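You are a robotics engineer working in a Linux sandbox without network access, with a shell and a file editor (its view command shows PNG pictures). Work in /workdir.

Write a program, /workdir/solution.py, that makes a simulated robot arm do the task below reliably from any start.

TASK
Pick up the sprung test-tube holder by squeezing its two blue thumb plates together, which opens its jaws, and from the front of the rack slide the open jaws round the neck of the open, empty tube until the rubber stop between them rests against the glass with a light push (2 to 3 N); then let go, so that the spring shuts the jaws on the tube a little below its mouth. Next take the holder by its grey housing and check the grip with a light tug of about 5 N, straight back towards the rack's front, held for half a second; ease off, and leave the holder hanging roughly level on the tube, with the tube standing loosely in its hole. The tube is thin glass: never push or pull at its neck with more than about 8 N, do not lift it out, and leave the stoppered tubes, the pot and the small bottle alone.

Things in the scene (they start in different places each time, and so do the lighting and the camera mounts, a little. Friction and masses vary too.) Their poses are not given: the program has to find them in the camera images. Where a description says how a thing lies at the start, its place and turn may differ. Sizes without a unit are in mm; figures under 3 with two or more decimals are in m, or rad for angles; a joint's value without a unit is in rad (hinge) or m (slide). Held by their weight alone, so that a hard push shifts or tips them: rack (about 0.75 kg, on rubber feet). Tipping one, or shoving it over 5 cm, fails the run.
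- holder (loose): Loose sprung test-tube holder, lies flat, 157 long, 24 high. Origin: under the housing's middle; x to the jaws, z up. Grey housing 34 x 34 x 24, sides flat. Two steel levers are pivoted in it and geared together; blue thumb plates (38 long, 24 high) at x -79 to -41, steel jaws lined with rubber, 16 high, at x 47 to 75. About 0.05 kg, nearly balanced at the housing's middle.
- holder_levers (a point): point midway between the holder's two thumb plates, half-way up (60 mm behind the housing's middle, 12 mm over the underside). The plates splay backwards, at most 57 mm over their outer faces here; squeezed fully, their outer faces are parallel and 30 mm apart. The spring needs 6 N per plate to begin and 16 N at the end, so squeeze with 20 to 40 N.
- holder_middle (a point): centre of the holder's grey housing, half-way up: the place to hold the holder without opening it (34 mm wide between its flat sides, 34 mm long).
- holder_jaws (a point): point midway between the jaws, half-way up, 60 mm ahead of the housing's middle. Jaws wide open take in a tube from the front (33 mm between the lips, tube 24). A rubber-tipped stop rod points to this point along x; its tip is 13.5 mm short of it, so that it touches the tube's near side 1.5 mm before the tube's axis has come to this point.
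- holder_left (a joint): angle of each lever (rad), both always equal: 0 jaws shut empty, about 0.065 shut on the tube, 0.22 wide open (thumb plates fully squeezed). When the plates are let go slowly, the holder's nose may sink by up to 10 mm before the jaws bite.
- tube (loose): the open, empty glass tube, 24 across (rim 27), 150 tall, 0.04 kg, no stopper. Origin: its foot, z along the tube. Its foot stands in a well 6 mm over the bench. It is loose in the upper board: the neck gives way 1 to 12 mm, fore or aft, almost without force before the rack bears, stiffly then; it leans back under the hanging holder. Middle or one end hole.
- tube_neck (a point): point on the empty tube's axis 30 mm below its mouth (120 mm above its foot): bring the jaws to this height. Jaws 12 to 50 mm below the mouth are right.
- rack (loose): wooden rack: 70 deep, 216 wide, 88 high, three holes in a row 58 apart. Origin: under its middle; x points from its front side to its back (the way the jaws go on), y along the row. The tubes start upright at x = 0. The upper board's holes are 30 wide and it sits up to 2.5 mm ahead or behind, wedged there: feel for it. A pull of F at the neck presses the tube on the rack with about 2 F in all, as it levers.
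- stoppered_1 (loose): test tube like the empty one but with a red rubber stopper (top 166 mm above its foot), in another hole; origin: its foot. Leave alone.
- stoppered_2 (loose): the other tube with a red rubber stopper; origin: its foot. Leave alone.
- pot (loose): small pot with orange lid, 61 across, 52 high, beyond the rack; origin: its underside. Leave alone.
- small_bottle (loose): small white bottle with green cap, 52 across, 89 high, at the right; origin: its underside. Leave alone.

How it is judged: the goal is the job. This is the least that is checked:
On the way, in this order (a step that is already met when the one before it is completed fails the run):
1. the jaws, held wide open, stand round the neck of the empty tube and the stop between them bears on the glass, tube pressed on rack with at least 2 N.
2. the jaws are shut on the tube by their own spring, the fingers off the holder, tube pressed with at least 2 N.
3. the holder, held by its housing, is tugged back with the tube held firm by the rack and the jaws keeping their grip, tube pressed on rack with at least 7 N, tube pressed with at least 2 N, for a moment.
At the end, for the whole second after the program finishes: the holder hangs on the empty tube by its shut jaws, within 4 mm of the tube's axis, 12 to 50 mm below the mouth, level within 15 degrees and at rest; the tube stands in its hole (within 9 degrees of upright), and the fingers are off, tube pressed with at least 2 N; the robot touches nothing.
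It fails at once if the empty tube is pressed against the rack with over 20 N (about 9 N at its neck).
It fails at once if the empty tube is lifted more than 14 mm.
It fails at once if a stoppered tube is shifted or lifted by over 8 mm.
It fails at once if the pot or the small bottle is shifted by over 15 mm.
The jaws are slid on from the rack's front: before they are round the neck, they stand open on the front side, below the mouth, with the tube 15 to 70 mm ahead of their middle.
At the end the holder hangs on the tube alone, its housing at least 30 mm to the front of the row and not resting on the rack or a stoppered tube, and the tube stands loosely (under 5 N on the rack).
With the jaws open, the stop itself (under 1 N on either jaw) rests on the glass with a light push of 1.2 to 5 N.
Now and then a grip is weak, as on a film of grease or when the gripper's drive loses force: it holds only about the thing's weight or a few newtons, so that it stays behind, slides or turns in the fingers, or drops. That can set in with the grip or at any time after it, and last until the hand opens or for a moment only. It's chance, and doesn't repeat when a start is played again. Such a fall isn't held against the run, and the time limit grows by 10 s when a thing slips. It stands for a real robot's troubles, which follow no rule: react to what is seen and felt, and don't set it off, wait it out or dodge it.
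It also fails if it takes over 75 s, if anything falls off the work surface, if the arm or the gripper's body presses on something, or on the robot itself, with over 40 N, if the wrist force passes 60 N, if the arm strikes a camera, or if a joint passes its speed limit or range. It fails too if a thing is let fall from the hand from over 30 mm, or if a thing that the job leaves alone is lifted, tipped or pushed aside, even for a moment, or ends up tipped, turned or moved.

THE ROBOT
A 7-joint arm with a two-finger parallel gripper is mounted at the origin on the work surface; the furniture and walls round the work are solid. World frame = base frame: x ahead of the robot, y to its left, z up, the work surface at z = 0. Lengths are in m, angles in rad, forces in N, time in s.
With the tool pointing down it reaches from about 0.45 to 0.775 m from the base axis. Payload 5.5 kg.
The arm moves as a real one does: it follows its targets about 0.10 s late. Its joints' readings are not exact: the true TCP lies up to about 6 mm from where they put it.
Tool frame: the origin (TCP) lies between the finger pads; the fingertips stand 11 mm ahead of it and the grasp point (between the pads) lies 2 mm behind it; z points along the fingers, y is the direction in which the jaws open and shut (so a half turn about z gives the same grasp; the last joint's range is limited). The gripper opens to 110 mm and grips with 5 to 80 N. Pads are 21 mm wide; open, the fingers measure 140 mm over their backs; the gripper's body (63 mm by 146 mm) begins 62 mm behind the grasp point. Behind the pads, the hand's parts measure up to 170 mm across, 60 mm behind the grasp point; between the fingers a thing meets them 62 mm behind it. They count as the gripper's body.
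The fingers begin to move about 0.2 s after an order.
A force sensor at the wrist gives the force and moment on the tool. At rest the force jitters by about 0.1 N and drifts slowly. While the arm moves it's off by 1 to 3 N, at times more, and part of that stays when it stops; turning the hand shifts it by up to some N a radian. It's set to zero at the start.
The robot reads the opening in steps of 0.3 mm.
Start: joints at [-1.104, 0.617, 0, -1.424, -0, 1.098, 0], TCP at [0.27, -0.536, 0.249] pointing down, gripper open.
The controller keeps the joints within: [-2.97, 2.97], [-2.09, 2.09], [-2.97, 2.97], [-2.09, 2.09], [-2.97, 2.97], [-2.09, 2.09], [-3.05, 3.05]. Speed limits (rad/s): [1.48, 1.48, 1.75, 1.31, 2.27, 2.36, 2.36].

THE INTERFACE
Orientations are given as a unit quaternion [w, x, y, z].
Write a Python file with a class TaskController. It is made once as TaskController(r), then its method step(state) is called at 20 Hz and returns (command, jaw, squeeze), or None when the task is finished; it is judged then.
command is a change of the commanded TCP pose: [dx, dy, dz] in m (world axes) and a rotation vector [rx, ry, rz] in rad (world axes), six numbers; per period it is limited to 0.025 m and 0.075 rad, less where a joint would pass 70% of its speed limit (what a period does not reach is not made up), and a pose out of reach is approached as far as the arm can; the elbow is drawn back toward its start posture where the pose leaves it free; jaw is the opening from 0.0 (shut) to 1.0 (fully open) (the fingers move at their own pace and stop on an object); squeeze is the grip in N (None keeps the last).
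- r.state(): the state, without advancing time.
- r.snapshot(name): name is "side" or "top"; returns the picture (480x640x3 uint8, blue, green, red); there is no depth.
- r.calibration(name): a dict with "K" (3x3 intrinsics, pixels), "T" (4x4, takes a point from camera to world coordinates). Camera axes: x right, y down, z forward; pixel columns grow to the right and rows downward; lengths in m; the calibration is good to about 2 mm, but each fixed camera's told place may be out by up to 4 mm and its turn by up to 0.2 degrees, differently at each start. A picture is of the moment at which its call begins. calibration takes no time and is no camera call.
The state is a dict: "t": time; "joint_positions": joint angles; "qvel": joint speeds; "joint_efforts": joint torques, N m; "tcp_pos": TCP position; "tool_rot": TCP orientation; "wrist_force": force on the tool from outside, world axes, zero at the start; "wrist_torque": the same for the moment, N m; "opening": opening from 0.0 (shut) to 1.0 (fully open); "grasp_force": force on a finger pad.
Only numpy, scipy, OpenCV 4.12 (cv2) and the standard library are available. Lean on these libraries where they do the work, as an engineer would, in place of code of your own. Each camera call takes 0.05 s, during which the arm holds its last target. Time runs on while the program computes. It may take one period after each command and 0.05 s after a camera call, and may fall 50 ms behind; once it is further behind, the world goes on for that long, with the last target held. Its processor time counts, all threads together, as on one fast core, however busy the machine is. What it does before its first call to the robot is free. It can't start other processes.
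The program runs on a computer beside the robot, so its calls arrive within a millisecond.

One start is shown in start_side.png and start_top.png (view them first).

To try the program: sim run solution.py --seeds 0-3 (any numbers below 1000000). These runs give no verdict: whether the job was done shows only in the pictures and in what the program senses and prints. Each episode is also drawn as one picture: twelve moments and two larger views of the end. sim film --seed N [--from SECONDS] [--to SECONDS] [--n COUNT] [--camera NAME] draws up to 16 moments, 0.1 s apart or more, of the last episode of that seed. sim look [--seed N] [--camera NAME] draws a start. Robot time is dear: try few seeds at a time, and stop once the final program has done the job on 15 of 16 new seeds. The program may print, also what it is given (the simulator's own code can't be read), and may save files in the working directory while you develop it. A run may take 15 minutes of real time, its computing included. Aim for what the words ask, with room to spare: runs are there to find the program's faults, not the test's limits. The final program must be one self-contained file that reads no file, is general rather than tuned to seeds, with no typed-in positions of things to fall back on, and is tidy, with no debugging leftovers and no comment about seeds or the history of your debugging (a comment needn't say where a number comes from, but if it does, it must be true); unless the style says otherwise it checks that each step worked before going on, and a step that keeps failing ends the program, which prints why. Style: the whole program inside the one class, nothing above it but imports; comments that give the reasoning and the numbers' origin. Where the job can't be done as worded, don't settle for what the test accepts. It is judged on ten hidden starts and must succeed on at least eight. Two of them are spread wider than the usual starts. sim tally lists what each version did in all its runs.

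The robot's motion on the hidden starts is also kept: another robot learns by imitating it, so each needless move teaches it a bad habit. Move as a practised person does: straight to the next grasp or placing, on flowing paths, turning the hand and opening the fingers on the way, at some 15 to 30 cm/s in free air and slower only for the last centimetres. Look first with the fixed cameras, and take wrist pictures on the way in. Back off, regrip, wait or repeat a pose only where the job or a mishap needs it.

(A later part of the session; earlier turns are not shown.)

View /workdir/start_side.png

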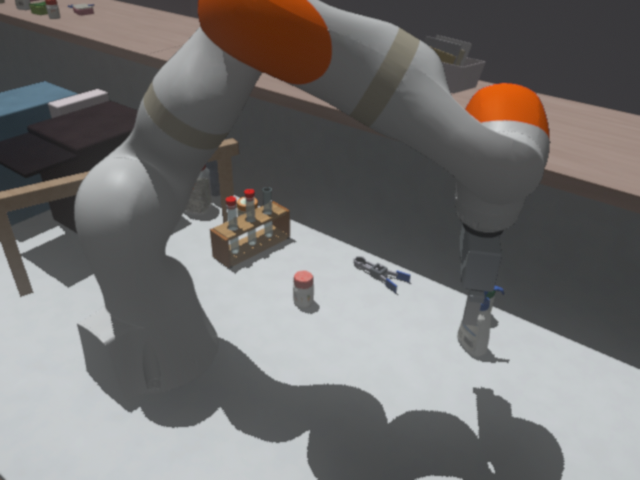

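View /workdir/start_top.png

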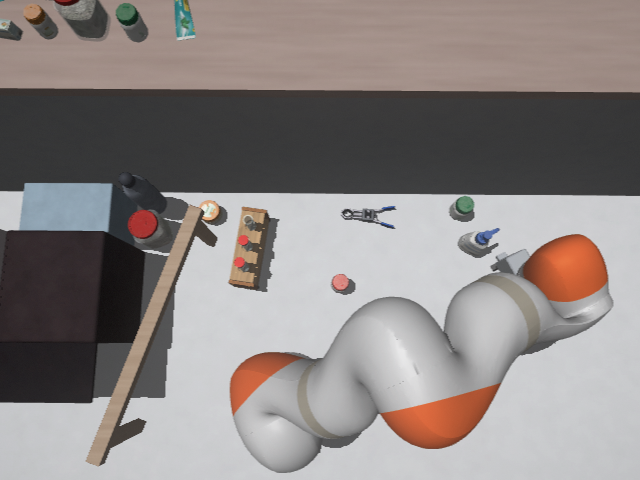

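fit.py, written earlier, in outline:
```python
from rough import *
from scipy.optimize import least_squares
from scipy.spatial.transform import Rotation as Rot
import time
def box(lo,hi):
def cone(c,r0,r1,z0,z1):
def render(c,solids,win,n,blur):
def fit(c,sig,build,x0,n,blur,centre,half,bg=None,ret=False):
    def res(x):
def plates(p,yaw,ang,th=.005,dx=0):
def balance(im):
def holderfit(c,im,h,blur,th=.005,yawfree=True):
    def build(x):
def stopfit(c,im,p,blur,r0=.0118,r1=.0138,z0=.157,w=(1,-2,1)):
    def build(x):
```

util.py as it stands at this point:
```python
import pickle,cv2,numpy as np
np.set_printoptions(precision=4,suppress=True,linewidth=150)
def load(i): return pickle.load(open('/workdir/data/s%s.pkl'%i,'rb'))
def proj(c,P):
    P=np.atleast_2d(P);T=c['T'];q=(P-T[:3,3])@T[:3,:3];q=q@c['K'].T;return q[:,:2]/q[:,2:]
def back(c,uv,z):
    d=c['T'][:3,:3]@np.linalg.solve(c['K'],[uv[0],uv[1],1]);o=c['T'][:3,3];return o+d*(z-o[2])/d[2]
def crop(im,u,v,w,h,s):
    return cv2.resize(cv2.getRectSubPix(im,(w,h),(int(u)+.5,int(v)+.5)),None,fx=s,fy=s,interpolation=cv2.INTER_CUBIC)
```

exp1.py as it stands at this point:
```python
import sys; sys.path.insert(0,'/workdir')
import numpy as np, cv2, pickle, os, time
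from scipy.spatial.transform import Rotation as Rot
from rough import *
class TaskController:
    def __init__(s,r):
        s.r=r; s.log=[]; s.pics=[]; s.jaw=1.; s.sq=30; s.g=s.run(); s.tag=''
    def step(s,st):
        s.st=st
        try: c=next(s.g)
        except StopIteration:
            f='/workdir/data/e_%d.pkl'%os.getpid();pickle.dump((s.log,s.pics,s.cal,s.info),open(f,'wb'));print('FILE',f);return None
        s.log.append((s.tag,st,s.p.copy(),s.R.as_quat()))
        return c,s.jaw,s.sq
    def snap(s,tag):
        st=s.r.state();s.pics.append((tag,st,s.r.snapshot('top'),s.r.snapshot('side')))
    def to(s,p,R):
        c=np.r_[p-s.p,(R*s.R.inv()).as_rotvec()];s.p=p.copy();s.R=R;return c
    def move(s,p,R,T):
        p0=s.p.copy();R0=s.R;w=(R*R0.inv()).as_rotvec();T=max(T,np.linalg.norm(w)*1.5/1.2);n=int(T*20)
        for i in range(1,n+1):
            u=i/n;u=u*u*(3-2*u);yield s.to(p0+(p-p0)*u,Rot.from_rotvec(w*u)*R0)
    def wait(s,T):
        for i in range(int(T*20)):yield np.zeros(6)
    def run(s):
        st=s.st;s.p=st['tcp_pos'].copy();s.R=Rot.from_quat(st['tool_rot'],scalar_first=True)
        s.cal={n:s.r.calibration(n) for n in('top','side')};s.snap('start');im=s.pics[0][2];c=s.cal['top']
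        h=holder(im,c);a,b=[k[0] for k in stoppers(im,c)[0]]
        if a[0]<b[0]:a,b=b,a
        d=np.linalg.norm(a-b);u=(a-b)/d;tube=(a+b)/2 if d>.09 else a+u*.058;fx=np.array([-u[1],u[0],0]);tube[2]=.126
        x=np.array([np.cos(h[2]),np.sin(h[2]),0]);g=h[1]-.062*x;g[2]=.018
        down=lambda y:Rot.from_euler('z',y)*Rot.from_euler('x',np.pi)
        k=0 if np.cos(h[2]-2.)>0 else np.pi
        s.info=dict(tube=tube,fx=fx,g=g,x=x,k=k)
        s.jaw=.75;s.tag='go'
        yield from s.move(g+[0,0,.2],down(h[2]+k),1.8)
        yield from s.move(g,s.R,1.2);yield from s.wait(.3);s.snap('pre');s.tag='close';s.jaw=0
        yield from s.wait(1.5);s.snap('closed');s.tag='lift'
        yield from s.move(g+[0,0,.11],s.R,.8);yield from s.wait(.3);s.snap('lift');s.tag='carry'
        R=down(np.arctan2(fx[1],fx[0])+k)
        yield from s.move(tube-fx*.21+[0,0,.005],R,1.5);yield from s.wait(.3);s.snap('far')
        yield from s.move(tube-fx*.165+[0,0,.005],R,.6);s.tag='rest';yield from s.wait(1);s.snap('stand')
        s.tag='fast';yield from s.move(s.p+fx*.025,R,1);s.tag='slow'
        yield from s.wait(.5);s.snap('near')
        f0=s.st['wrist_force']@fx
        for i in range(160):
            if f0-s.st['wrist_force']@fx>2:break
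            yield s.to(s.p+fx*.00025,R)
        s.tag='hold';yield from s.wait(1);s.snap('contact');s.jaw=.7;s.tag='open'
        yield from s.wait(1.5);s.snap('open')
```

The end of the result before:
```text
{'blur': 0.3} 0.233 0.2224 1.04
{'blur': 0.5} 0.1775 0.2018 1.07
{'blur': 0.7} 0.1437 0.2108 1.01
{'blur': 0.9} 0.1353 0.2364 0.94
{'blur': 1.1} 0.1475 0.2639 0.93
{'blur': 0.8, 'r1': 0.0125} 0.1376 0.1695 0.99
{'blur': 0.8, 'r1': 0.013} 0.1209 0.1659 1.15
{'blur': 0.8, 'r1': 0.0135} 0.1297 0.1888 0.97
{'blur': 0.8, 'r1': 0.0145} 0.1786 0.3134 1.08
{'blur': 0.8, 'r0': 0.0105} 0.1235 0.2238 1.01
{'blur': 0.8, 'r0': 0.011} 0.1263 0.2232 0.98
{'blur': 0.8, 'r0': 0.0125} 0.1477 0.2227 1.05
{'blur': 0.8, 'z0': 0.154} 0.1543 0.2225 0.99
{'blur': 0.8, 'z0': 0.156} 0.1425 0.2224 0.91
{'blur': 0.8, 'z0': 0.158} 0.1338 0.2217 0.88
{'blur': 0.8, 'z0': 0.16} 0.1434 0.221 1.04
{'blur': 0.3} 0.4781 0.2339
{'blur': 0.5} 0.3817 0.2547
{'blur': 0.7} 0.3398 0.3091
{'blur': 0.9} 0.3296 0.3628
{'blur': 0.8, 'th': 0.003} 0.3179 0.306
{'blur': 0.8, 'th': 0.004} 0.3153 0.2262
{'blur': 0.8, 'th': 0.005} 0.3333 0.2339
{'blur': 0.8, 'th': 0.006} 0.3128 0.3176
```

```bash
cd /workdir; cat > t2.py <<'E'
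from fit import *
rows=[];ims=[]
for i in range(64):
    d=load(i);S=[k[0] for k in stoppers(d['top'],d['top_c'])[0]];h=holder(d['top'],d['top_c'])
    kw=dict(r0=.0112,r1=.0128,z0=.157)
    T=np.array([stopfit(d['top_c'],d['top'],p,.4,**kw)[0] for p in S])
    Q=np.array([stopfit(d['side_c'],d['side'],sideinit(d,p),.85,**kw)[0] for p in S])
    ht=holderfit(d['top_c'],d['top'],h,.35,.0044)
    hs=holderfit(d['side_c'],d['side'],(0,ht[1]+np.r_[(Q-T).mean(0),0],ht[2]),.85,.0044,False)
    # pixel offsets in the side camera
    c=d['side_c'];ps=proj(c,np.c_[Q,[.166]*2])-proj(c,np.c_[T,[.166]*2]);ph=(proj(c,hs[1])-proj(c,ht[1]))[0]
    rows.append(np.r_[(np.linalg.norm(T[0]-T[1])*1e3+29)%58-29,ps[0]-ps[1],ph-ps.mean(0),ps.mean(0),(ht[1]-h[1])[:2]@[np.cos(h[2]),np.sin(h[2])]*1e3,np.degrees(ht[2]-h[2]),hs[0]])
rows=np.array(rows);print(rows.round(2)[:30]);print(np.median(rows,0),1.48*np.median(abs(rows-np.median(rows,0)),0),rows.std(0),sep='\n')
E
OMP_NUM_THREADS=1 OPENBLAS_NUM_THREADS=1 python3 t2.py
```

```text
[[ 0.18 -0.02  0.05 -0.29  0.7  -1.62  1.96 -2.24 -0.76  0.77]
 [-0.27 -0.14  0.15  0.49  0.99  3.52  0.51 -3.06 -1.93  0.29]
 [ 0.    0.1  -0.12  0.11  0.77 -2.18 -1.08 -1.59 -0.52  0.25]
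 [-0.11 -0.12 -0.02 -0.06  0.29 -0.19  0.18 -2.13  1.05  0.3 ]
 [-0.64 -0.24 -0.11  0.42  0.28  1.    0.37 -2.83 -0.95  0.27]
 [-0.12  0.18  0.16  0.65 -1.97 -0.92 -1.1  -2.89  0.95  0.42]
 [ 0.1   0.01  0.05 -0.44  0.9  -0.06 -1.54 -2.08  0.85  0.33]
 [ 0.19  0.12 -0.02 -0.15  0.61 -1.74  0.25 -2.65  0.3   0.65]
 [-0.22 -0.11 -0.07  0.6   0.61  1.98  0.65 -2.82  0.05  0.26]
 [ 0.17 -0.01  0.09  0.45  0.92 -3.55  1.75 -2.79  1.24  0.21]
 [-0.03 -0.07 -0.01  0.46  0.36 -1.59 -0.29 -4.62  3.1   0.26]
 [-0.28 -0.21  0.03  0.39 -0.85  0.31 -2.57 -1.51  3.13  0.26]
 [-0.    0.14 -0.04  1.05  0.81 -1.93  0.96 -0.98 -1.07  0.24]
 [ 0.06 -0.02 -0.12 -0.01  0.86 -0.8   0.93 -2.96  0.01  0.34]
 [-0.12 -0.07 -0.26  0.31  0.83  1.42  1.23  0.13  0.63  0.32]
 [ 0.04  0.09 -0.08  0.17  0.52  0.5   1.28 -2.6   2.31  0.33]
 [ 0.11 -0.12  0.13 -0.02  0.09  0.22 -0.72 -3.33 -0.36  0.34]
 [-0.22 -0.01 -0.16  0.78 -0.32  1.19  0.79 -0.96  0.45  0.32]
 [-0.29  0.21 -0.01  1.16 -1.44 -0.7  -0.26 -1.58 -1.42  0.38]
 [-0.24 -0.06 -0.08  1.01  1.14  0.47  0.35 -1.51 -0.51  0.31]
 [-0.57 -0.21 -0.38 -0.28 -0.17 -0.21 -0.21 -2.25 -1.5   0.32]
 [ 0.34 -0.1  -0.18  1.2  -1.03 -0.29  3.79 -3.26  2.56  0.33]
 [ 0.08 -0.06  0.03  0.14  0.6  -0.69 -0.03 -3.74 -0.06  0.25]
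 [ 0.03 -0.14 -0.09  0.05 -0.48 -1.65  0.4  -3.46  0.87  0.62]
 [ 0.35 -0.31 -0.03  1.09  0.59  3.42  1.39 -3.   -0.43  0.31]
 [-0.13  0.04  0.09 -0.14  0.38 -0.37 -1.93 -2.64 -1.37  0.28]
 [-0.15 -0.4  -0.63  0.67 -0.36  0.97  0.84 -3.85 -1.11  0.35]
 [-0.14  0.34  0.18 -0.4   1.55 -0.59  0.27 -3.26  1.48  0.24]
 [ 0.05 -0.06  0.06 -0.06  0.97  0.44  1.32 -2.91 -1.82  0.32]
 [-0.41  0.12  0.15  0.18  0.39  0.99 -0.38 -2.   -0.89  0.66]]
[-0.0275 -0.0234  0.0114  0.2487  0.389  -0.0475  0.1562 -2.6221  0.0327  0.3109]
[0.2249 0.1188 0.0894 0.5936 0.6021 1.2047 1.3489 1.0571 1.4555 0.056 ]
[0.2266 0.1489 0.1512 0.5534 0.871  1.545  1.3171 1.0365 1.3429 0.1073]
```

```bash
cd /workdir; cat > solution.py <<'E'
import itertools

import cv2
import numpy as np
from scipy.interpolate import BSpline
from scipy.optimize import least_squares
from scipy.spatial.transform import Rotation


class TaskController:
    class Mishap(Exception):
        """A step went wrong in a way that a fresh attempt may mend."""

    class GiveUp(Exception):
        """The job cannot go on."""

    DT = 0.05
    UP = np.array([0.0, 0.0, 1.0])

    PLATES_X = -0.060
    JAWS_X = 0.060
    HALF_HEIGHT = 0.012
    WIDE_OPEN = 0.22
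    ON_TUBE = 0.065
    NECK_Z = 0.126
    STOPPER_Z = 0.172
    PITCH = 0.058
    STANDOFF = 0.045
    STROKE = 0.110
    SHOULDER = np.array([0.0, 0.0, 0.36])
    TOOL_LENGTH = 0.273
    MIN_REACH = 0.418
    PUSH = 2.5
    TUG = 5.0
    LEVER = 0.197

    def __init__(self, r):
        self.r = r
        self.jaw, self.squeeze = 1.0, 35.0
        self.state = None
        self.script = self.job()

    def step(self, state):
        self.state = state
        try:
            return next(self.script), self.jaw, self.squeeze
        except StopIteration:
            return None
        except self.GiveUp as why:
            print(f"Giving up at {state['t']:.1f} s: {why}")
            return None

    # ------------------------------------------------------------------ the job

    def job(self):
        self.cameras = {name: self.r.calibration(name) for name in ("top", "side")}
        self.sync()
        x_axis = self.sent_rot.apply([1, 0, 0])
        self.flip = 0.0
        self.pose = np.r_[self.sent_pos, np.arctan2(x_axis[1], x_axis[0]), 0.0, 0.0]
        self.home = self.pose.copy()
        top, self.backdrop = self.look("top"), self.look("side")
        holder = self.find_holder(top)
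        self.find_rack(top, self.backdrop, holder[0])
        self.find_obstacles(top)
        yield from self.pick(*holder)
        yield from self.carry()
        yield from self.slide_on()
        yield from self.let_go()
        yield from self.tug()

    def pick(self, middle, heading):
        grasp = self.choose_grasp(middle, heading)
        self.jaw, self.squeeze = 0.086 / self.STROKE, 35.0
        yield from self.follow(self.plan_descent(grasp))
        self.jaw = 0.0
        self.carry_path = self.plan_carry(grasp, self.standoff)
        yield from self.await_grip(0.030)
        self.grasp = grasp

    def await_grip(self, width):
        for _ in range(20):
            yield self.hold()
            if self.holding(width):
                yield self.hold()
                return
        raise self.Mishap("no grip")

    def holding(self, width):
        return (abs(self.state["opening"] * self.STROKE - width) < 0.0025
                and self.state["grasp_force"] > 0.7 * self.squeeze)

    def carry(self):
        yield from self.follow(self.carry_path)
        yield from self.settle()

    def slide_on(self):
        ahead = self.direction(self.pose[3])
        left = np.cross(self.UP, ahead)
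        seen = self.see_held(self.look("side"))
        miss = (self.neck - seen) * [1, 1, 0]
        start = self.pose.copy()
        gap, aside = miss @ ahead, miss @ left
        print("gap", gap, "aside", aside)
        forces, moments = [self.state["wrist_force"]], [self.state["wrist_torque"]]
        done, speed = 0.0, 0.0
        while True:
            felt = (self.state["wrist_torque"] - np.median(moments[-12:], 0)) @ left / self.LEVER
            if done > 0.008 and felt > 0.4:
                break
            if gap - done < -0.022:
                raise self.Mishap("no contact")
            forces.append(self.state["wrist_force"])
            moments.append(self.state["wrist_torque"])
            speed = min(speed + 0.008, np.interp(gap - done, [0.002, 0.008, 0.028, 0.038], [0.007, 0.014, 0.014, 0.03]))
            done += speed * self.DT
            share = min(1.0, done / max(gap - 0.030, 0.006))
            yield self.go(start + np.r_[done * ahead + aside * share * share * (3 - 2 * share) * left, 0, 0, 0])
        zero = np.mean(forces[-14:-2], 0)
        yield self.shift(ahead * ((self.state["tcp_pos"] - self.pose[:3]) @ ahead))
        print("contact gap", gap - (self.pose[:3] - start[:3]) @ ahead)
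        ok = yield from self.press(ahead, zero, self.PUSH, 0.25, 0.005)
        print("push", ok)

    def press(self, way, zero, target, duration, travel):
        start, steady, recent = self.pose[:3].copy(), 0, []
        for _ in range(80):
            force = (zero - self.state["wrist_force"]) @ way
            recent = recent[-2:] + [force]
            steady = steady + 1 if abs(np.mean(recent) - target) < 0.4 else 0
            if steady * self.DT >= duration:
                return True
            if (self.pose[:3] - start) @ way > travel:
                break
            yield self.shift(way * np.clip(0.00007 * (target - force), -0.0006, 0.0004))
        return False

    def let_go(self):
        self.jaw = 0.075 / self.STROKE
        yield from self.wait(0.7)
        self.look("side")

    def tug(self):
        ahead = self.direction(self.pose[3])
        goal = self.pose.copy()
        goal[:3] += 0.048 * ahead
        goal[2] = self.NECK_Z - 0.008
        goal[4] = 0.0
        yield from self.follow(self.spline([self.pose, goal]), 0.15)
        self.jaw, self.squeeze = 0.0, 15.0
        yield from self.wait(0.2)
        zero = self.state["wrist_force"]
        yield from self.await_grip(0.034)
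        self.look("side")
        ok = yield from self.press(-self.inward, zero, self.TUG, 0.6, 0.012)
        print("tug", ok)
        ok = yield from self.press(-self.inward, zero, 0.2, 0.1, 0.012)
        self.jaw = 0.075 / self.STROKE
        yield from self.wait(0.4)
        away = self.pose + np.r_[0.07 * self.UP - 0.03 * ahead, 0, 0, 0]
        yield from self.follow(self.spline([self.pose, self.pose + np.r_[0.04 * self.UP, 0, 0, 0], away]))
        yield from self.settle()
        self.look("side")

    # ------------------------------------------------------------------ motion

    @staticmethod
    def direction(heading):
        return np.array([np.cos(heading), np.sin(heading), 0.0])

    @staticmethod
    def attitude(pose):
        return Rotation.from_euler("ZXY", np.asarray(pose)[..., [3, 5, 4]])

    def wrist(self, pose):
        return pose[..., :3] + self.attitude(pose).apply(self.TOOL_LENGTH * self.UP)

    def reach(self, pose):
        return np.linalg.norm(self.wrist(pose) - self.SHOULDER, axis=-1)

    def sync(self):
        self.sent_pos = self.state["tcp_pos"].copy()
        self.sent_rot = Rotation.from_quat(self.state["tool_rot"], scalar_first=True)

    def go(self, pose):
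        rot = self.attitude(pose) * Rotation.from_euler("ZX", [self.flip, np.pi])
        command = np.r_[pose[:3] - self.sent_pos, (rot * self.sent_rot.inv()).as_rotvec()]
        self.pose, self.sent_pos, self.sent_rot = pose.copy(), pose[:3].copy(), rot
        return command

    def shift(self, offset):
        return self.go(self.pose + np.r_[offset, 0, 0, 0])

    def hold(self):
        return self.go(self.pose)

    def wait(self, seconds):
        for _ in range(round(seconds / self.DT)):
            yield self.hold()

    def settle(self):
        for _ in range(10):
            yield self.hold()
            if np.abs(self.state["qvel"]).max() < 0.02:
                break

    def spline(self, points, count=120):
        degree = min(3, len(points) - 1)
        knots = np.r_[np.zeros(degree), np.linspace(0, 1, len(points) - degree + 1), np.ones(degree)]
        path = BSpline(knots, np.array(points), degree)(np.linspace(0, 1, count))
        outward = self.wrist(path) * [1, 1, 0]
        outward /= np.linalg.norm(outward, axis=1, keepdims=True)
        path[:, :3] += outward * np.maximum(self.MIN_REACH - 0.002 - self.reach(path), 0)[:, None]
        return path

    def follow(self, path, top_speed=0.3):
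        scaled = np.diff(path, axis=0) * [1, 1, 1, 0.23, 0.23, 0.23]
        ds = np.linalg.norm(scaled, axis=1) + 1e-9
        bend = np.linalg.norm(np.diff(scaled / ds[:, None], axis=0), axis=1) / ds[1:]
        speed = np.r_[0, np.minimum(top_speed, np.sqrt(1.2 / (bend + 1e-6))), 0]
        for i in range(len(ds)):
            speed[i + 1] = min(speed[i + 1], np.sqrt(speed[i] ** 2 + 2 * 0.8 * ds[i]))
        for i in reversed(range(len(ds))):
            speed[i] = min(speed[i], np.sqrt(speed[i + 1] ** 2 + 2 * 0.5 * ds[i]))
        times = np.r_[0, np.cumsum(2 * ds / (speed[:-1] + speed[1:]))]
        for t in np.linspace(0, times[-1], int(times[-1] / self.DT) + 2)[1:]:
            yield self.go(np.array([np.interp(t, times, column) for column in path.T]))

    # ------------------------------------------------------------------ planning

    def clearance(self, path, grasp_pitch=None):
        path = np.atleast_2d(path)
        rim = [(x, y) for x in (-0.032, 0.032) for y in np.linspace(-0.075, 0.075, 9)]
        rim += [(x, y) for x in (-0.011, 0.011) for y in (-0.075, 0.075)]
        balls = [(x, y, z, 0.0) for x, y in rim for z in (0.062, 0.10, 0.135)]
        back = 0.051 if grasp_pitch is None else 0.023
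        balls += [(0, y, z, 0.012) for y in (-back, back) for z in (0.0, 0.02, 0.04)]
        balls += [(0, 0, 0.17, 0.045), (0, 0, 0.22, 0.06), (0, 0, self.TOOL_LENGTH, 0.08)]
        balls = np.array(balls)
        if grasp_pitch is not None:
            body = np.array([(x, y, -0.006) for x in np.linspace(0, 0.125, 7) for y in (-0.012, 0.012)])
            body = Rotation.from_euler("Y", -grasp_pitch).apply(body)
            balls = np.r_[balls, np.c_[body, np.full(len(body), 0.013)]]
        points = path[:, None, :3] + balls[:, :3] @ self.attitude(path).as_matrix().transpose(0, 2, 1)
        least = np.inf
        for centre, half, radius, height in self.obstacles:
            local = (points - centre) @ np.c_[self.inward, self.row]
            beside = np.linalg.norm(np.maximum(np.abs(local) - half, 0), axis=-1) - radius
            above = points[..., 2] - height
            distance = np.where((beside > 0) & (above > 0), np.hypot(beside, above), np.maximum(beside, above))
            least = min(least, (distance - balls[:, 3]).min())
        return least

    def clearest(self, routes, grasp_pitch=None):
        best = (-np.inf, None)
        for route in routes:
            path = self.spline(route, 40)
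            enough = min(0.025, self.clearance(path[[0, -1]], grasp_pitch) - 0.002)
            room = self.clearance(path, grasp_pitch)
            best = max(best, (room, route), key=lambda pair: pair[0])
            if room >= enough:
                break
        print("room", best[0])
        return self.spline(best[1])

    def choose_grasp(self, middle, heading):
        spot = middle + self.PLATES_X * self.direction(heading)
        options = []
        for pitch, roll in itertools.product(np.radians([0, 8, -8, 16, -16, 24, -24]), np.radians([0, 4, -4, 8, -8])):
            height = 0.007 + 0.011 * np.cos(pitch) + 0.0105 * abs(np.sin(pitch)) + 0.04 * abs(np.sin(roll))
            pose = np.r_[spot[:2], height, heading, pitch, roll]
            cost = (abs(pitch) + 4 * abs(roll) + 40 * max(0.02 - self.clearance(pose), 0)
                    + 200 * max(self.MIN_REACH - self.reach(pose), 0))
            options.append((cost, pose))
            if cost == 0:
                break
        grasp = min(options, key=lambda option: option[0])[1]
        standoff = self.choose_approach(grasp)

        def last_joint(pose, turn):
            wrist = self.wrist(pose)
            return np.arctan2(wrist[1], wrist[0]) + np.pi - turn

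        now = self.pose[3] + self.flip
        turns = []
        for k, m in itertools.product(range(-3, 4), range(-2, 3)):
            at_grasp, at_rack = grasp[3] + k * np.pi, standoff[3] + k * np.pi + m * 2 * np.pi
            if max(abs(last_joint(grasp, at_grasp)), abs(last_joint(standoff, at_rack))) < 2.75:
                turns.append((abs(at_grasp - now) + 1.5 * abs(at_rack - at_grasp), k, m))
        _, k, m = min(turns)
        self.flip = k * np.pi
        self.pose[3] = now - self.flip
        standoff[3] += m * 2 * np.pi
        self.standoff = standoff
        return grasp

    def choose_approach(self, grasp):
        square = np.arctan2(self.inward[1], self.inward[0])
        outward = -np.sign(self.neck @ self.row)
        for swing in np.radians(np.arange(0, 26)):
            heading, roll = square + outward * swing, outward * min(swing / 3, np.radians(4))
            poses = np.array([np.r_[self.neck - back * self.direction(heading), heading, pitch, roll]
                              for back, pitch in ((0.12 + self.STANDOFF, grasp[4]), (0.135, grasp[4]),
                                                  (0.105, grasp[4]), (0.072, 0.0))])
            poses[:3, :3] += self.attitude([0, 0, 0, heading, 0, roll]).apply((grasp[2] - self.HALF_HEIGHT) * self.UP)
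            if self.reach(poses).min() > self.MIN_REACH + 0.003:
                break
        return poses[0]

    def plan_descent(self, grasp):
        def routes():
            for height in (0.12, 0.17, 0.22, 0.28):
                over = np.r_[grasp[:2], height, grasp[3:]]
                between = (self.pose + over) / 2
                between[2] = max(height, self.pose[2] - 0.02)
                yield [self.pose, between, over, (over + grasp) / 2, grasp]
        return self.clearest(routes())

    def plan_carry(self, grasp, goal):
        ahead = self.direction(goal[3])
        turn = np.r_[0, 0, 0, goal[3:] - grasp[3:]]

        def routes():
            for height, back, (early, late) in itertools.product(
                    (goal[2], 0.22), (0.0, 0.04, 0.08), ((0.15, 0.6), (0.0, 0.3), (0.3, 0.8), (0.0, 0.0))):
                for lead in (0.25, 0.0):
                    lined_up = goal - np.r_[(0.03 + back / 2) * ahead, 0, 0, 0]
                    up = np.r_[grasp[:2] + lead * (lined_up - grasp)[:2], height, grasp[3:]] + early * turn
                    between = np.r_[(up + lined_up)[:2] / 2 - back * ahead[:2], height, grasp[3:]] + late * turn
                    yield [grasp, grasp + np.r_[0.06 * self.UP, 0, 0, 0], up, between, lined_up, goal]
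        return self.clearest(routes(), grasp[4])

    # ------------------------------------------------------------------ vision

    def look(self, name):
        image = self.r.snapshot(name).astype(np.float32)
        sample = image[::8, ::8].reshape(-1, 3)
        return image / np.median(sample / (sample.mean(1, keepdims=True) + 1), 0)

    def project(self, name, points):
        camera = self.cameras[name]
        rays = (np.asarray(points) - camera["T"][:3, 3]) @ camera["T"][:3, :3] @ camera["K"].T
        return rays[..., :2] / rays[..., 2:]

    def unproject(self, name, pixel, z):
        camera = self.cameras[name]
        eye = camera["T"][:3, 3]
        ray = camera["T"][:3, :3] @ np.linalg.solve(camera["K"], [pixel[0], pixel[1], 1.0])
        return eye + ray * (z - eye[2]) / ray[2]

    def sample(self, name, values, points):
        u, v = np.round(self.project(name, points)).astype(int).reshape(-1, 2).T
        return values[v.clip(0, values.shape[0] - 1), u.clip(0, values.shape[1] - 1)]

    @staticmethod
    def purity(image, channel):
        others = np.maximum(image[..., channel - 1], image[..., channel - 2])
        return (image[..., channel] - others) / (image[..., channel] + 20)

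    def blobs(self, name, mask, least, most, z):
        _, _, stats, centres = cv2.connectedComponentsWithStats(mask.astype(np.uint8))
        return [self.unproject(name, centre, z) for centre, area in zip(centres[1:], stats[1:, cv2.CC_STAT_AREA])
                if least <= area <= most]

    def find_holder(self, top):
        blue = self.purity(top, 0)
        grey = top.mean(2)
        detail = cv2.blur(np.abs(grey - cv2.blur(grey, (5, 5))), (5, 5)) / (cv2.blur(grey, (5, 5)) + 20)
        for level in (0.2, 0.12, 0.3):
            found = []
            for a, b in itertools.permutations(self.blobs("top", blue > level, 8, 150, 0.016), 2):
                width = np.linalg.norm(a - b)
                if abs(width - 0.0515) < 0.007 and np.linalg.norm(a[:2]) < 0.78:
                    ahead = np.cross(a - b, self.UP) / width
                    spine = (a + b) / 2 + np.outer(np.linspace(0.045, 0.125, 9), ahead)
                    found.append((self.sample("top", detail, spine).min(), (a + b) / 2 + 0.058 * ahead, ahead))
            if found and max(f[0] for f in found) > 0.03:
                break
        else:
            raise self.GiveUp("the holder is not seen lying flat on the bench")
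        _, middle, ahead = max(found, key=lambda f: f[0])
        middle[2] = self.HALF_HEIGHT
        heading = np.arctan2(ahead[1], ahead[0])

        def place(x):
            return middle + [0.001 * x[0], 0.001 * x[1], 0], heading + 0.02 * x[2]

        def model(x):
            where, turn = place(x)
            return self.plate_solids("top", where, Rotation.from_euler("Z", turn), 0.0)
        x, _, _ = self.fit("top", top[..., 0] - top[..., 2], model, 3, middle + self.PLATES_X * ahead, 18)
        return place(x)

    def find_rack(self, top, side, holder):
        red_top, red_side = self.purity(top, 2), cv2.dilate(self.purity(side, 2), np.ones((9, 9)))
        for level in (0.45, 0.36, 0.55):
            pairs = [(self.sample("side", red_side, [a, b]).min(), a, b)
                     for a, b in itertools.combinations(self.blobs("top", red_top > level, 45, 140, self.STOPPER_Z), 2)
                     if min(abs(np.linalg.norm(a - b) - n * self.PITCH) for n in (1, 2)) < 0.005]
            if pairs and max(p[0] for p in pairs) > 0.3:
                break
        else:
            raise self.GiveUp("the two red stoppers are not seen")
        stoppers = [self.fit_stopper("top", top, p) for p in max(pairs, key=lambda p: p[0])[1:]]
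        a, b = stoppers
        along = (a - b) / np.linalg.norm(a - b)
        self.inward = np.cross(self.UP, along)
        self.inward *= np.sign((a - holder) @ self.inward)
        self.row = np.cross(self.UP, self.inward)
        if np.linalg.norm(a - b) > 1.5 * self.PITCH:
            tube = centre = (a + b) / 2
        else:
            wood = np.clip((top[..., 2] - top[..., 0]) / (top[..., 2] + 20), 0, 0.3)

            def board_beyond(stopper, way):
                return self.sample("top", wood, [stopper * [1, 1, 0] + 0.088 * self.UP + s * way + t * self.inward
                                                 for s in (0.08, 0.09, 0.10) for t in (-0.02, -0.01, 0, 0.01, 0.02)]).mean()
            centre, way = max(((a, along), (b, -along)), key=lambda end: board_beyond(*end))
            tube = (a + b) / 2 + 1.5 * self.PITCH * way
        self.neck = np.r_[tube[:2], self.NECK_Z]
        self.obstacles = [(centre, (0.035, 0.108), 0.0, 0.088), (tube, (0, 0), 0.0135, 0.156)]
        self.obstacles += [(p, (0, 0), 0.0135, self.STOPPER_Z) for p in stoppers]

        reds = self.blobs("side", self.purity(side, 2) > level, 25, 200, 0.165)
        offsets = []
        for stopper in stoppers:
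            guess = min(reds, key=lambda p: np.linalg.norm(p[:2] - stopper[:2]), default=stopper)
            if np.linalg.norm(guess[:2] - stopper[:2]) > 0.025:
                guess = stopper
            offsets.append(self.project("side", self.fit_stopper("side", side, guess)) - self.project("side", stopper))
        K = self.cameras["side"]["K"].copy()
        K[:2, 2] += np.mean(offsets, 0)
        self.cameras["side"] = {**self.cameras["side"], "K": K}

    def find_obstacles(self, top):
        b, g, r = cv2.split(top)
        pink = ((r + b - 2 * g) / (r + 20) > 0.12) & (r > b + 10)
        for mask, least, z, shapes in ((self.purity(top, 1) > 0.08, 100, 0.085, [(0.026, 0.089)]),
                                       (pink, 150, 0.075, [(0.025, 0.079)]),
                                       (self.purity(top, 0) > 0.15, 100, 0.150, [(0.03, 0.17), (0.04, 0.115)])):
            for centre in self.blobs("top", mask, least, 500, z):
                if np.linalg.norm(centre[:2]) < 0.8:
                    self.obstacles += [(centre, (0, 0), radius, height) for radius, height in shapes]

    def fit_stopper(self, name, image, guess):
        around = np.c_[np.cos(np.arange(20) * np.pi / 10), np.sin(np.arange(20) * np.pi / 10), np.zeros(20)]

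        def model(x):
            def cone(*rings):
                return np.array([radius * around + np.r_[guess[:2] + 0.001 * x, z] for radius, z in rings])
            return [(cone((0.0105, 0.146), (0.0105, 0.157)), 1, 1),
                    (cone((0.0112, 0.157), (0.0128, self.STOPPER_Z)), 2, 3)]
        x, _, _ = self.fit(name, image @ np.float32([1, -2, 1]), model, 2, np.r_[guess[:2], 0.164], 10)
        return np.r_[guess[:2] + 0.001 * x, self.STOPPER_Z]

    @staticmethod
    def box(x, y, z):
        return np.array([[(x[0], y[0], h), (x[1], y[0], h), (x[1], y[1], h), (x[0], y[1], h)] for h in z])

    def plate_solids(self, name, middle, attitude, angle):
        plates = []
        for s in (1, -1):
            pivot = np.array([0, s * 0.009, 0])
            plate = self.box((-0.079, -0.041), (s * 0.0106, s * 0.015), (-0.012, 0.012)) - pivot
            plate = plate @ Rotation.from_euler("Z", s * (angle - self.WIDE_OPEN)).as_matrix().T + pivot
            plates.append(plate @ attitude.as_matrix().T + middle)
        plates.sort(key=lambda p: -np.linalg.norm(p.mean((0, 1)) - self.cameras[name]["T"][:3, 3]))
        return [(plates[0], 1, 2), (plates[1], 3, 2)]

    def hand_solids(self, offset):
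        attitude = self.attitude(self.pose).as_matrix()
        near = np.sign((self.cameras["side"]["T"][:3, 3] - self.pose[:3]) @ attitude[:, 1])
        half = self.state["opening"] * self.STROKE / 2
        parts = [self.box((-0.0105, 0.0105), (near * half, near * (half + 0.015)), (-0.011, 0.064)),
                 self.box((-0.0315, 0.0315), (-0.073, 0.073), (0.064, 0.135))]
        return [(part @ attitude.T + self.pose[:3] + offset, 4, 4) for part in parts]

    def see_held(self, side):
        attitude = self.attitude(self.pose - [0, 0, 0, 0, self.grasp[4], 0])
        ahead, up = attitude.apply([1, 0, 0]), attitude.apply(self.UP)
        plates = self.pose[:3] - (self.grasp[2] - self.HALF_HEIGHT) * up

        def model(x):
            offset = np.r_[0.001 * x[:2], 0]
            return (self.plate_solids("side", plates + offset - self.PLATES_X * ahead, attitude, self.WIDE_OPEN)
                    + self.hand_solids(offset + 0.001 * x[2] * ahead))
        x, e, c = self.fit("side", side[..., 0] - side[..., 2], model, 3, plates - 0.012 * ahead, 14,
                           self.backdrop[..., 0] - self.backdrop[..., 2])
        print("held", x, e, c)
        return plates + np.r_[0.001 * x[:2], 0] + (self.JAWS_X - self.PLATES_X) * ahead

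    def render(self, name, solids, corner, size):
        labels = np.zeros((8 * size, 8 * size), np.uint8)
        for rings, wall, lid in solids:
            outline = np.round(((self.project(name, rings) - corner + 0.5) * 8 - 0.5) * 16).astype(np.int32)
            cv2.fillConvexPoly(labels, cv2.convexHull(outline.reshape(-1, 2)), wall, shift=4)
            cv2.fillConvexPoly(labels, outline[1], lid, shift=4)
        blur = {"top": 0.4, "side": 0.85}[name]
        return np.stack([cv2.GaussianBlur(cv2.resize((labels == k).astype(np.float32), (size, size),
                                                     interpolation=cv2.INTER_AREA), (0, 0), blur).ravel()
                         for k in range(5)], 1)

    def fit(self, name, signal, model, count, centre, half, backdrop=None):
        size = 2 * half + 1
        middle = np.round(self.project(name, centre))

        def patch(image):
            return cv2.getRectSubPix(image, (size, size), tuple(middle)).ravel()
        seen = patch(signal)

        def explain(x):
            cover = self.render(name, model(x), middle - half, size)
            if backdrop is not None:
                cover = np.c_[cover, cover[:, 0] * patch(backdrop)]
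            shades = np.linalg.solve(cover.T @ cover + 1e-3 * np.eye(cover.shape[1]), cover.T @ seen)
            return cover @ shades - seen, shades

        def residual(x):
            return explain(x)[0]

        def slopes(x):
            return np.stack([residual(x + e) - residual(x - e) for e in 0.5 * np.eye(count)], 1)
        x = least_squares(residual, np.zeros(count), slopes, method="lm", x_scale=1.0, max_nfev=8, ftol=2e-3).x
        error, shades = explain(x)
        return x, error.std() / (seen.std() + 1e-6), shades
E
cat > dev.py <<'E'
import sys; sys.path.insert(0,'/workdir')
import numpy as np, pickle, os
import solution
np.set_printoptions(precision=3,suppress=True,linewidth=150)
class Rec:
    def __init__(s,r,o): s.r=r;s.o=o;s.pics=[]
    def calibration(s,n): return s.r.calibration(n)
    def state(s): return s.r.state()
    def snapshot(s,n):
        im=s.r.snapshot(n);o=s.o
        s.pics.append((n,im,o.phase(),{k:(v.copy() if hasattr(v,'copy') else v) for k,v in o.__dict__.items() if k not in('r','script','log','backdrop','rec','carry_path')}));return im
class Base(solution.TaskController):
    def __init__(s,r):
        s.rec=Rec(r,s);s.log=[];super().__init__(s.rec)
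    def phase(s):
        f=sys._getframe();n=[]
        while f: n.append(f.f_code.co_name);f=f.f_back
        return '/'.join(n[2:n.index('job')][::-1]) if 'job' in n else ''
    def step(s,st):
        out=super().step(st)
        g=s.script;n=[]
        while getattr(g,'gi_yieldfrom',None) is not None: g=g.gi_yieldfrom;n.append(g.__name__)
        s.log.append(('/'.join(n),st,s.pose.copy(),s.jaw))
        if out is None or len(s.log)%40==0:
            f='/workdir/data/e_%d.pkl'%os.getpid();pickle.dump((s.log,s.rec.pics),open(f,'wb'))
            if out is None or len(s.log)==40:print('FILE',f)
        return out
class TaskController(Base): pass
E
cat > dev_touch.py <<'E'
import sys; sys.path.insert(0,'/workdir')
from dev import *
class TaskController(Base):
    def let_go(s):
        # ground truth of the sideways position: back off, then touch left and right
        a=s.direction(s.pose[3]);l=np.cross(s.UP,a);p0=s.pose.copy();s.look('side')
        yield from s.follow(s.spline([s.pose,s.pose-np.r_[.009*a,0,0,0]]));mid=s.pose.copy();res=[]
        for sg in(1,-1):
            yield from s.follow(s.spline([s.pose,mid+np.r_[.006*sg*l,0,0,0]]),.03);yield from s.wait(.3);t0=s.state['wrist_torque']
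            for i in range(60):
                if abs((s.state['wrist_torque']-t0)@a)>.15:break
                yield s.shift(sg*l*.0004)
            res.append((s.state['tcp_pos']-mid[:3])@l)
        print('TOUCH',np.array(res)*1e3,'true offset mm',np.mean(res)*1e3,'pose',p0)
        s.truth=mid[:3]+np.mean(res)*l
        yield from s.follow(s.spline([s.pose,mid]),.03);yield from s.wait(.3);z=s.state['wrist_force']
        yield from s.follow(s.spline([s.pose,p0-np.r_[.002*a,0,0,0]]),.02)
        print((yield from s.press(a,z,2.5,.25,.008)))
        yield from super().let_go()
E
cat > off.py <<'E'
from util import *
import solution,time
from scipy.spatial.transform import Rotation
class R:
    def __init__(s,d):s.d=d
    def snapshot(s,n):return s.d[n]
    def calibration(s,n):return s.d[n+'_c']
st={'t':0,'tcp_pos':np.array([.27,-.5358,.2485]),'tool_rot':np.array([0.0007,0.5244,0.8515,-0.0004]),'wrist_force':np.zeros(3),'wrist_torque':np.zeros(3),'opening':1,'grasp_force':0,'qvel':np.zeros(7),'joint_positions':np.array([-1.104,.617,0,-1.424,0,1.098,0])}
if __name__=='__main__':
  solution.print=lambda *a:None
  for i in range(64):
    c=solution.TaskController(R(load(i)));G=[];f=c.plan_descent
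    c.plan_descent=lambda g:(G.append(g),G.append(f(g)),G[-1])[-1]
    t=time.process_time();o=c.step(st);t1=time.process_time()-t;g=G[0]
    t=time.process_time();p=c.plan_carry(g,c.standoff);t2=time.process_time()-t
    sq=np.arctan2(c.inward[1],c.inward[0])
    print(i,'cpu %.2f %.2f'%(t1,t2),'nobs',len(c.obstacles),'grasp',np.degrees(g[3:]).round(),'clr %.0f desc %.0f carry %.0f'%(c.clearance(g)*1e3,c.clearance(G[1])*1e3,c.clearance(p,g[4])*1e3),'zmax %.2f'%p[:,2].max(),'turn1 %.0f turn2 %.0f'%(np.degrees(g[3]-G[1][0,3]),np.degrees(c.standoff[3]-g[3])),'swing %.0f roll %.1f'%((np.degrees(c.standoff[3]-sq)+180)%360-180,np.degrees(c.standoff[5])),'reach %.3f'%c.reach(c.standoff),c.neck[:2])
E
OMP_NUM_THREADS=1 OPENBLAS_NUM_THREADS=1 python3 off.py
```

```text
0 cpu 0.17 0.00 nobs 8 grasp [-124.    0.    0.] clr 46 desc 46 carry 15 zmax 0.13 turn1 -60 turn2 199 swing 0 roll 0.0 reach 0.460 [0.483  0.0349]
1 cpu 0.15 0.00 nobs 8 grasp [-125.    0.    0.] clr 116 desc 69 carry 15 zmax 0.13 turn1 119 turn2 -131 swing 0 roll 0.0 reach 0.499 [0.4549 0.1208]
2 cpu 0.15 0.01 nobs 8 grasp [-134.    0.    0.] clr 106 desc 72 carry 15 zmax 0.13 turn1 109 turn2 -148 swing 0 roll 0.0 reach 0.464 [0.4958 0.1186]
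3 cpu 0.17 0.00 nobs 8 grasp [46.  0.  0.] clr 39 desc 39 carry 15 zmax 0.13 turn1 -71 turn2 47 swing 0 roll 0.0 reach 0.510 [0.4792 0.0232]
4 cpu 0.14 0.00 nobs 8 grasp [-93.   0.   0.] clr 86 desc 75 carry 15 zmax 0.13 turn1 -29 turn2 169 swing 0 roll 0.0 reach 0.425 [0.4342 0.0151]
5 cpu 0.15 0.00 nobs 8 grasp [8. 0. 0.] clr 31 desc 29 carry 15 zmax 0.13 turn1 71 turn2 75 swing 0 roll 0.0 reach 0.440 [0.4558 0.1476]
6 cpu 0.15 0.01 nobs 8 grasp [-120.    0.    0.] clr 87 desc 81 carry 15 zmax 0.13 turn1 124 turn2 -154 swing 0 roll 0.0 reach 0.453 [0.4605 0.1309]
7 cpu 0.18 0.00 nobs 8 grasp [85.  0.  4.] clr 15 desc 15 carry 15 zmax 0.13 turn1 -32 turn2 4 swing 7 roll 2.3 reach 0.425 [0.4123 0.1208]
8 cpu 0.16 0.01 nobs 8 grasp [12.  0.  0.] clr 75 desc 66 carry 15 zmax 0.13 turn1 75 turn2 88 swing 0 roll 0.0 reach 0.532 [0.4959 0.0732]
9 cpu 0.17 0.00 nobs 8 grasp [27.  0.  0.] clr 38 desc 38 carry 15 zmax 0.13 turn1 -90 turn2 72 swing 0 roll 0.0 reach 0.521 [0.4877 0.0845]
10 cpu 0.16 0.01 nobs 8 grasp [-31.   0.   0.] clr 29 desc 29 carry 15 zmax 0.13 turn1 32 turn2 112 swing 2 roll 0.7 reach 0.427 [0.4265 0.0312]
11 cpu 0.18 0.00 nobs 8 grasp [128.   8.   0.] clr 21 desc 21 carry 15 zmax 0.13 turn1 12 turn2 -50 swing 3 roll 1.0 reach 0.422 [0.4402 0.1434]
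12 cpu 0.18 0.00 nobs 8 grasp [-160.    0.    0.] clr 26 desc 26 carry 15 zmax 0.13 turn1 83 turn2 -120 swing 0 roll 0.0 reach 0.434 [0.4593 0.1294]
13 cpu 0.16 0.00 nobs 8 grasp [-99.   0.   0.] clr 117 desc 69 carry 15 zmax 0.13 turn1 -35 turn2 181 swing 0 roll 0.0 reach 0.465 [0.4594 0.0129]
14 cpu 0.15 0.00 nobs 8 grasp [-178.    0.    0.] clr 103 desc 74 carry 15 zmax 0.13 turn1 65 turn2 -80 swing 0 roll 0.0 reach 0.496 [0.4514 0.0678]
15 cpu 0.18 0.01 nobs 8 grasp [-10.   8.   0.] clr 24 desc 24 carry 15 zmax 0.13 turn1 53 turn2 94 swing 8 roll 2.7 reach 0.423 [0.4202 0.093 ]
16 cpu 0.16 0.00 nobs 8 grasp [-79.   0.   0.] clr 82 desc 82 carry 15 zmax 0.13 turn1 -16 turn2 165 swing 0 roll 0.0 reach 0.452 [0.46   0.1119]
17 cpu 0.14 0.00 nobs 8 grasp [131.   0.   0.] clr 35 desc 35 carry 15 zmax 0.13 turn1 14 turn2 -45 swing 0 roll 0.0 reach 0.457 [0.4537 0.0575]
18 cpu 0.16 0.01 nobs 8 grasp [165.   0.   0.] clr 70 desc 70 carry 15 zmax 0.13 turn1 49 turn2 -79 swing 9 roll 3.0 reach 0.427 [0.4145 0.0936]
19 cpu 0.16 0.00 nobs 8 grasp [178.   0.   0.] clr 69 desc 61 carry 15 zmax 0.13 turn1 61 turn2 -101 swing 1 roll 0.3 reach 0.424 [0.4543 0.1296]
20 cpu 0.16 0.00 nobs 8 grasp [177.   0.   0.] clr 88 desc 68 carry 15 zmax 0.13 turn1 61 turn2 -86 swing 0 roll 0.0 reach 0.557 [ 0.5072 -0.0506]
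21 cpu 0.18 0.01 nobs 8 grasp [60.  0.  0.] clr 107 desc 64 carry 15 zmax 0.13 turn1 -56 turn2 17 swing 0 roll 0.0 reach 0.463 [0.4974 0.1412]
22 cpu 0.17 0.01 nobs 8 grasp [-50.   0.   0.] clr 75 desc 75 carry 15 zmax 0.13 turn1 13 turn2 145 swing 0 roll 0.0 reach 0.506 [ 0.4442 -0.0446]
23 cpu 0.20 0.01 nobs 8 grasp [-31.   0.   0.] clr 16 desc 16 carry 15 zmax 0.13 turn1 33 turn2 112 swing 3 roll 1.0 reach 0.432 [0.4235 0.0129]
24 cpu 0.14 0.01 nobs 8 grasp [-50.   0.   0.] clr 82 desc 82 carry 15 zmax 0.13 turn1 13 turn2 141 swing 0 roll 0.0 reach 0.510 [0.4909 0.0377]
25 cpu 0.18 0.00 nobs 8 grasp [-80.   0.   0.] clr 126 desc 67 carry 15 zmax 0.13 turn1 -17 turn2 166 swing 0 roll 0.0 reach 0.517 [ 0.4811 -0.0457]
26 cpu 0.17 0.01 nobs 8 grasp [-54.   0.   0.] clr 67 desc 67 carry 15 zmax 0.13 turn1 9 turn2 151 swing 0 roll 0.0 reach 0.462 [0.4378 0.1185]
27 cpu 0.17 0.01 nobs 8 grasp [34.  0.  0.] clr 37 desc 37 carry 15 zmax 0.13 turn1 -83 turn2 51 swing 0 roll 0.0 reach 0.435 [0.4374 0.0718]
28 cpu 0.18 0.00 nobs 8 grasp [-114.    0.    0.] clr 144 desc 53 carry 15 zmax 0.13 turn1 -51 turn2 192 swing 2 roll 0.7 reach 0.424 [0.4421 0.0647]
29 cpu 0.15 0.00 nobs 8 grasp [-85.   0.   0.] clr 27 desc 27 carry 15 zmax 0.13 turn1 -22 turn2 168 swing 0 roll 0.0 reach 0.427 [0.4402 0.1022]
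30 cpu 0.15 0.00 nobs 8 grasp [-49.   0.   0.] clr 45 desc 45 carry 15 zmax 0.13 turn1 14 turn2 143 swing 0 roll 0.0 reach 0.511 [0.483  0.0384]
31 cpu 0.18 0.00 nobs 8 grasp [135.   0.   0.] clr 120 desc 83 carry 15 zmax 0.13 turn1 18 turn2 -45 swing 0 roll 0.0 reach 0.468 [0.4509 0.0405]
32 cpu 0.20 0.01 nobs 8 grasp [-92.   0.   0.] clr 52 desc 51 carry 15 zmax 0.13 turn1 -29 turn2 177 swing 0 roll 0.0 reach 0.507 [0.5055 0.0424]
33 cpu 0.19 0.00 nobs 8 grasp [167.   0.   0.] clr 111 desc 85 carry 15 zmax 0.13 turn1 50 turn2 -85 swing 0 roll 0.0 reach 0.434 [0.4534 0.1446]
34 cpu 0.16 0.00 nobs 8 grasp [89.  0.  0.] clr 70 desc 70 carry 15 zmax 0.13 turn1 -28 turn2 6 swing 0 roll 0.0 reach 0.501 [0.4747 0.0635]
35 cpu 0.17 0.00 nobs 8 grasp [125.  24.   0.] clr 20 desc 20 carry 15 zmax 0.14 turn1 9 turn2 -21 swing 0 roll 0.0 reach 0.529 [0.5045 0.156 ]
36 cpu 0.15 0.00 nobs 8 grasp [-6.  0.  0.] clr 23 desc 23 carry 15 zmax 0.13 turn1 57 turn2 93 swing 0 roll 0.0 reach 0.451 [0.4559 0.1321]
37 cpu 0.18 0.01 nobs 8 grasp [26.  0.  0.] clr 88 desc 88 carry 15 zmax 0.13 turn1 89 turn2 71 swing 0 roll 0.0 reach 0.543 [0.5178 0.0981]
38 cpu 0.17 0.00 nobs 8 grasp [-90.   0.   0.] clr 131 desc 81 carry 15 zmax 0.13 turn1 -27 turn2 185 swing 0 roll 0.0 reach 0.485 [0.4577 0.0587]
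39 cpu 0.22 0.01 nobs 8 grasp [-117.    0.   -8.] clr 21 desc 21 carry 15 zmax 0.14 turn1 -54 turn2 201 swing 0 roll 0.0 reach 0.493 [0.5053 0.1191]
40 cpu 0.19 0.00 nobs 8 grasp [-8.  0.  0.] clr 69 desc 66 carry 15 zmax 0.13 turn1 55 turn2 85 swing 0 roll 0.0 reach 0.485 [0.5059 0.0378]
41 cpu 0.18 0.00 nobs 8 grasp [-123.    0.    0.] clr 91 desc 80 carry 15 zmax 0.13 turn1 120 turn2 -136 swing 0 roll 0.0 reach 0.464 [0.4184 0.0515]
42 cpu 0.17 0.01 nobs 8 grasp [-31.   0.   0.] clr 53 desc 53 carry 15 zmax 0.13 turn1 33 turn2 127 swing 0 roll 0.0 reach 0.553 [ 0.5043 -0.0115]
43 cpu 0.17 0.00 nobs 8 grasp [45.  0.  0.] clr 71 desc 71 carry 15 zmax 0.13 turn1 -71 turn2 56 swing 0 roll 0.0 reach 0.553 [ 0.4949 -0.002 ]
44 cpu 0.16 0.00 nobs 8 grasp [2. 0. 0.] clr 80 desc 68 carry 15 zmax 0.13 turn1 66 turn2 103 swing 0 roll 0.0 reach 0.558 [0.4907 0.0046]
45 cpu 0.16 0.01 nobs 8 grasp [-124.    0.    0.] clr 46 desc 41 carry 15 zmax 0.13 turn1 119 turn2 -136 swing 0 roll 0.0 reach 0.461 [0.427  0.1066]
46 cpu 0.14 0.00 nobs 8 grasp [-48.   0.   0.] clr 45 desc 45 carry 15 zmax 0.13 turn1 16 turn2 142 swing 0 roll 0.0 reach 0.530 [0.5041 0.0526]
47 cpu 0.18 0.01 nobs 8 grasp [169.   0.   0.] clr 20 desc 20 carry 15 zmax 0.13 turn1 52 turn2 -91 swing 0 roll 0.0 reach 0.445 [ 0.4454 -0.0036]
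48 cpu 0.18 0.01 nobs 8 grasp [-101.    0.    0.] clr 51 desc 51 carry 15 zmax 0.13 turn1 -37 turn2 197 swing 0 roll 0.0 reach 0.525 [0.5012 0.1035]
49 cpu 0.16 0.00 nobs 8 grasp [95.  0.  0.] clr 72 desc 72 carry 15 zmax 0.13 turn1 -22 turn2 -1 swing 0 roll 0.0 reach 0.452 [0.436  0.1143]
50 cpu 0.15 0.00 nobs 8 grasp [-75.   0.   0.] clr 43 desc 43 carry 15 zmax 0.13 turn1 -12 turn2 180 swing 0 roll 0.0 reach 0.469 [0.4188 0.0906]
51 cpu 0.15 0.00 nobs 8 grasp [-49.   0.   0.] clr 106 desc 84 carry 15 zmax 0.13 turn1 14 turn2 137 swing 6 roll 2.0 reach 0.422 [0.4165 0.1544]
52 cpu 0.15 0.00 nobs 8 grasp [173.   0.   0.] clr 31 desc 30 carry 15 zmax 0.13 turn1 56 turn2 -98 swing 0 roll 0.0 reach 0.425 [0.4532 0.0557]
53 cpu 0.17 0.00 nobs 8 grasp [-86.   0.   0.] clr 18 desc 18 carry 15 zmax 0.13 turn1 -23 turn2 190 swing 0 roll 0.0 reach 0.559 [ 0.493  -0.0002]
54 cpu 0.14 0.00 nobs 8 grasp [68.  0.  0.] clr 64 desc 64 carry 15 zmax 0.13 turn1 -48 turn2 24 swing 0 roll 0.0 reach 0.469 [0.4327 0.0116]
55 cpu 0.15 0.00 nobs 8 grasp [132.   0.   0.] clr 114 desc 79 carry 15 zmax 0.13 turn1 15 turn2 -51 swing 0 roll 0.0 reach 0.467 [0.4772 0.0579]
56 cpu 0.16 0.00 nobs 8 grasp [97.  0.  0.] clr 79 desc 65 carry 15 zmax 0.13 turn1 -20 turn2 1 swing 0 roll 0.0 reach 0.544 [0.5083 0.0463]
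57 cpu 0.17 0.00 nobs 8 grasp [159.  24.   0.] clr 6 desc 6 carry 6 zmax 0.14 turn1 42 turn2 -74 swing 0 roll 0.0 reach 0.468 [0.4712 0.0855]
58 cpu 0.19 0.00 nobs 8 grasp [68.  8.  0.] clr 23 desc 23 carry 15 zmax 0.13 turn1 -48 turn2 13 swing 0 roll 0.0 reach 0.481 [0.4964 0.0824]
59 cpu 0.16 0.00 nobs 8 grasp [128.   0.   0.] clr 101 desc 85 carry 15 zmax 0.13 turn1 12 turn2 -42 swing 0 roll 0.0 reach 0.448 [0.4319 0.0203]
60 cpu 0.16 0.00 nobs 8 grasp [143.   8.   0.] clr 19 desc 18 carry 15 zmax 0.13 turn1 26 turn2 -37 swing 0 roll 0.0 reach 0.490 [0.4531 0.1182]
61 cpu 0.17 0.01 nobs 8 grasp [3. 0. 0.] clr 36 desc 36 carry 15 zmax 0.13 turn1 66 turn2 94 swing 0 roll 0.0 reach 0.472 [0.4487 0.1228]
62 cpu 0.17 0.01 nobs 8 grasp [-46.   0.   0.] clr 85 desc 78 carry 15 zmax 0.13 turn1 18 turn2 129 swing 0 roll 0.0 reach 0.438 [0.4384 0.0468]
63 cpu 0.18 0.01 nobs 8 grasp [98.  0.  0.] clr 107 desc 73 carry 15 zmax 0.13 turn1 -19 turn2 -7 swing 0 roll 0.0 reach 0.497 [0.4751 0.034 ]
```

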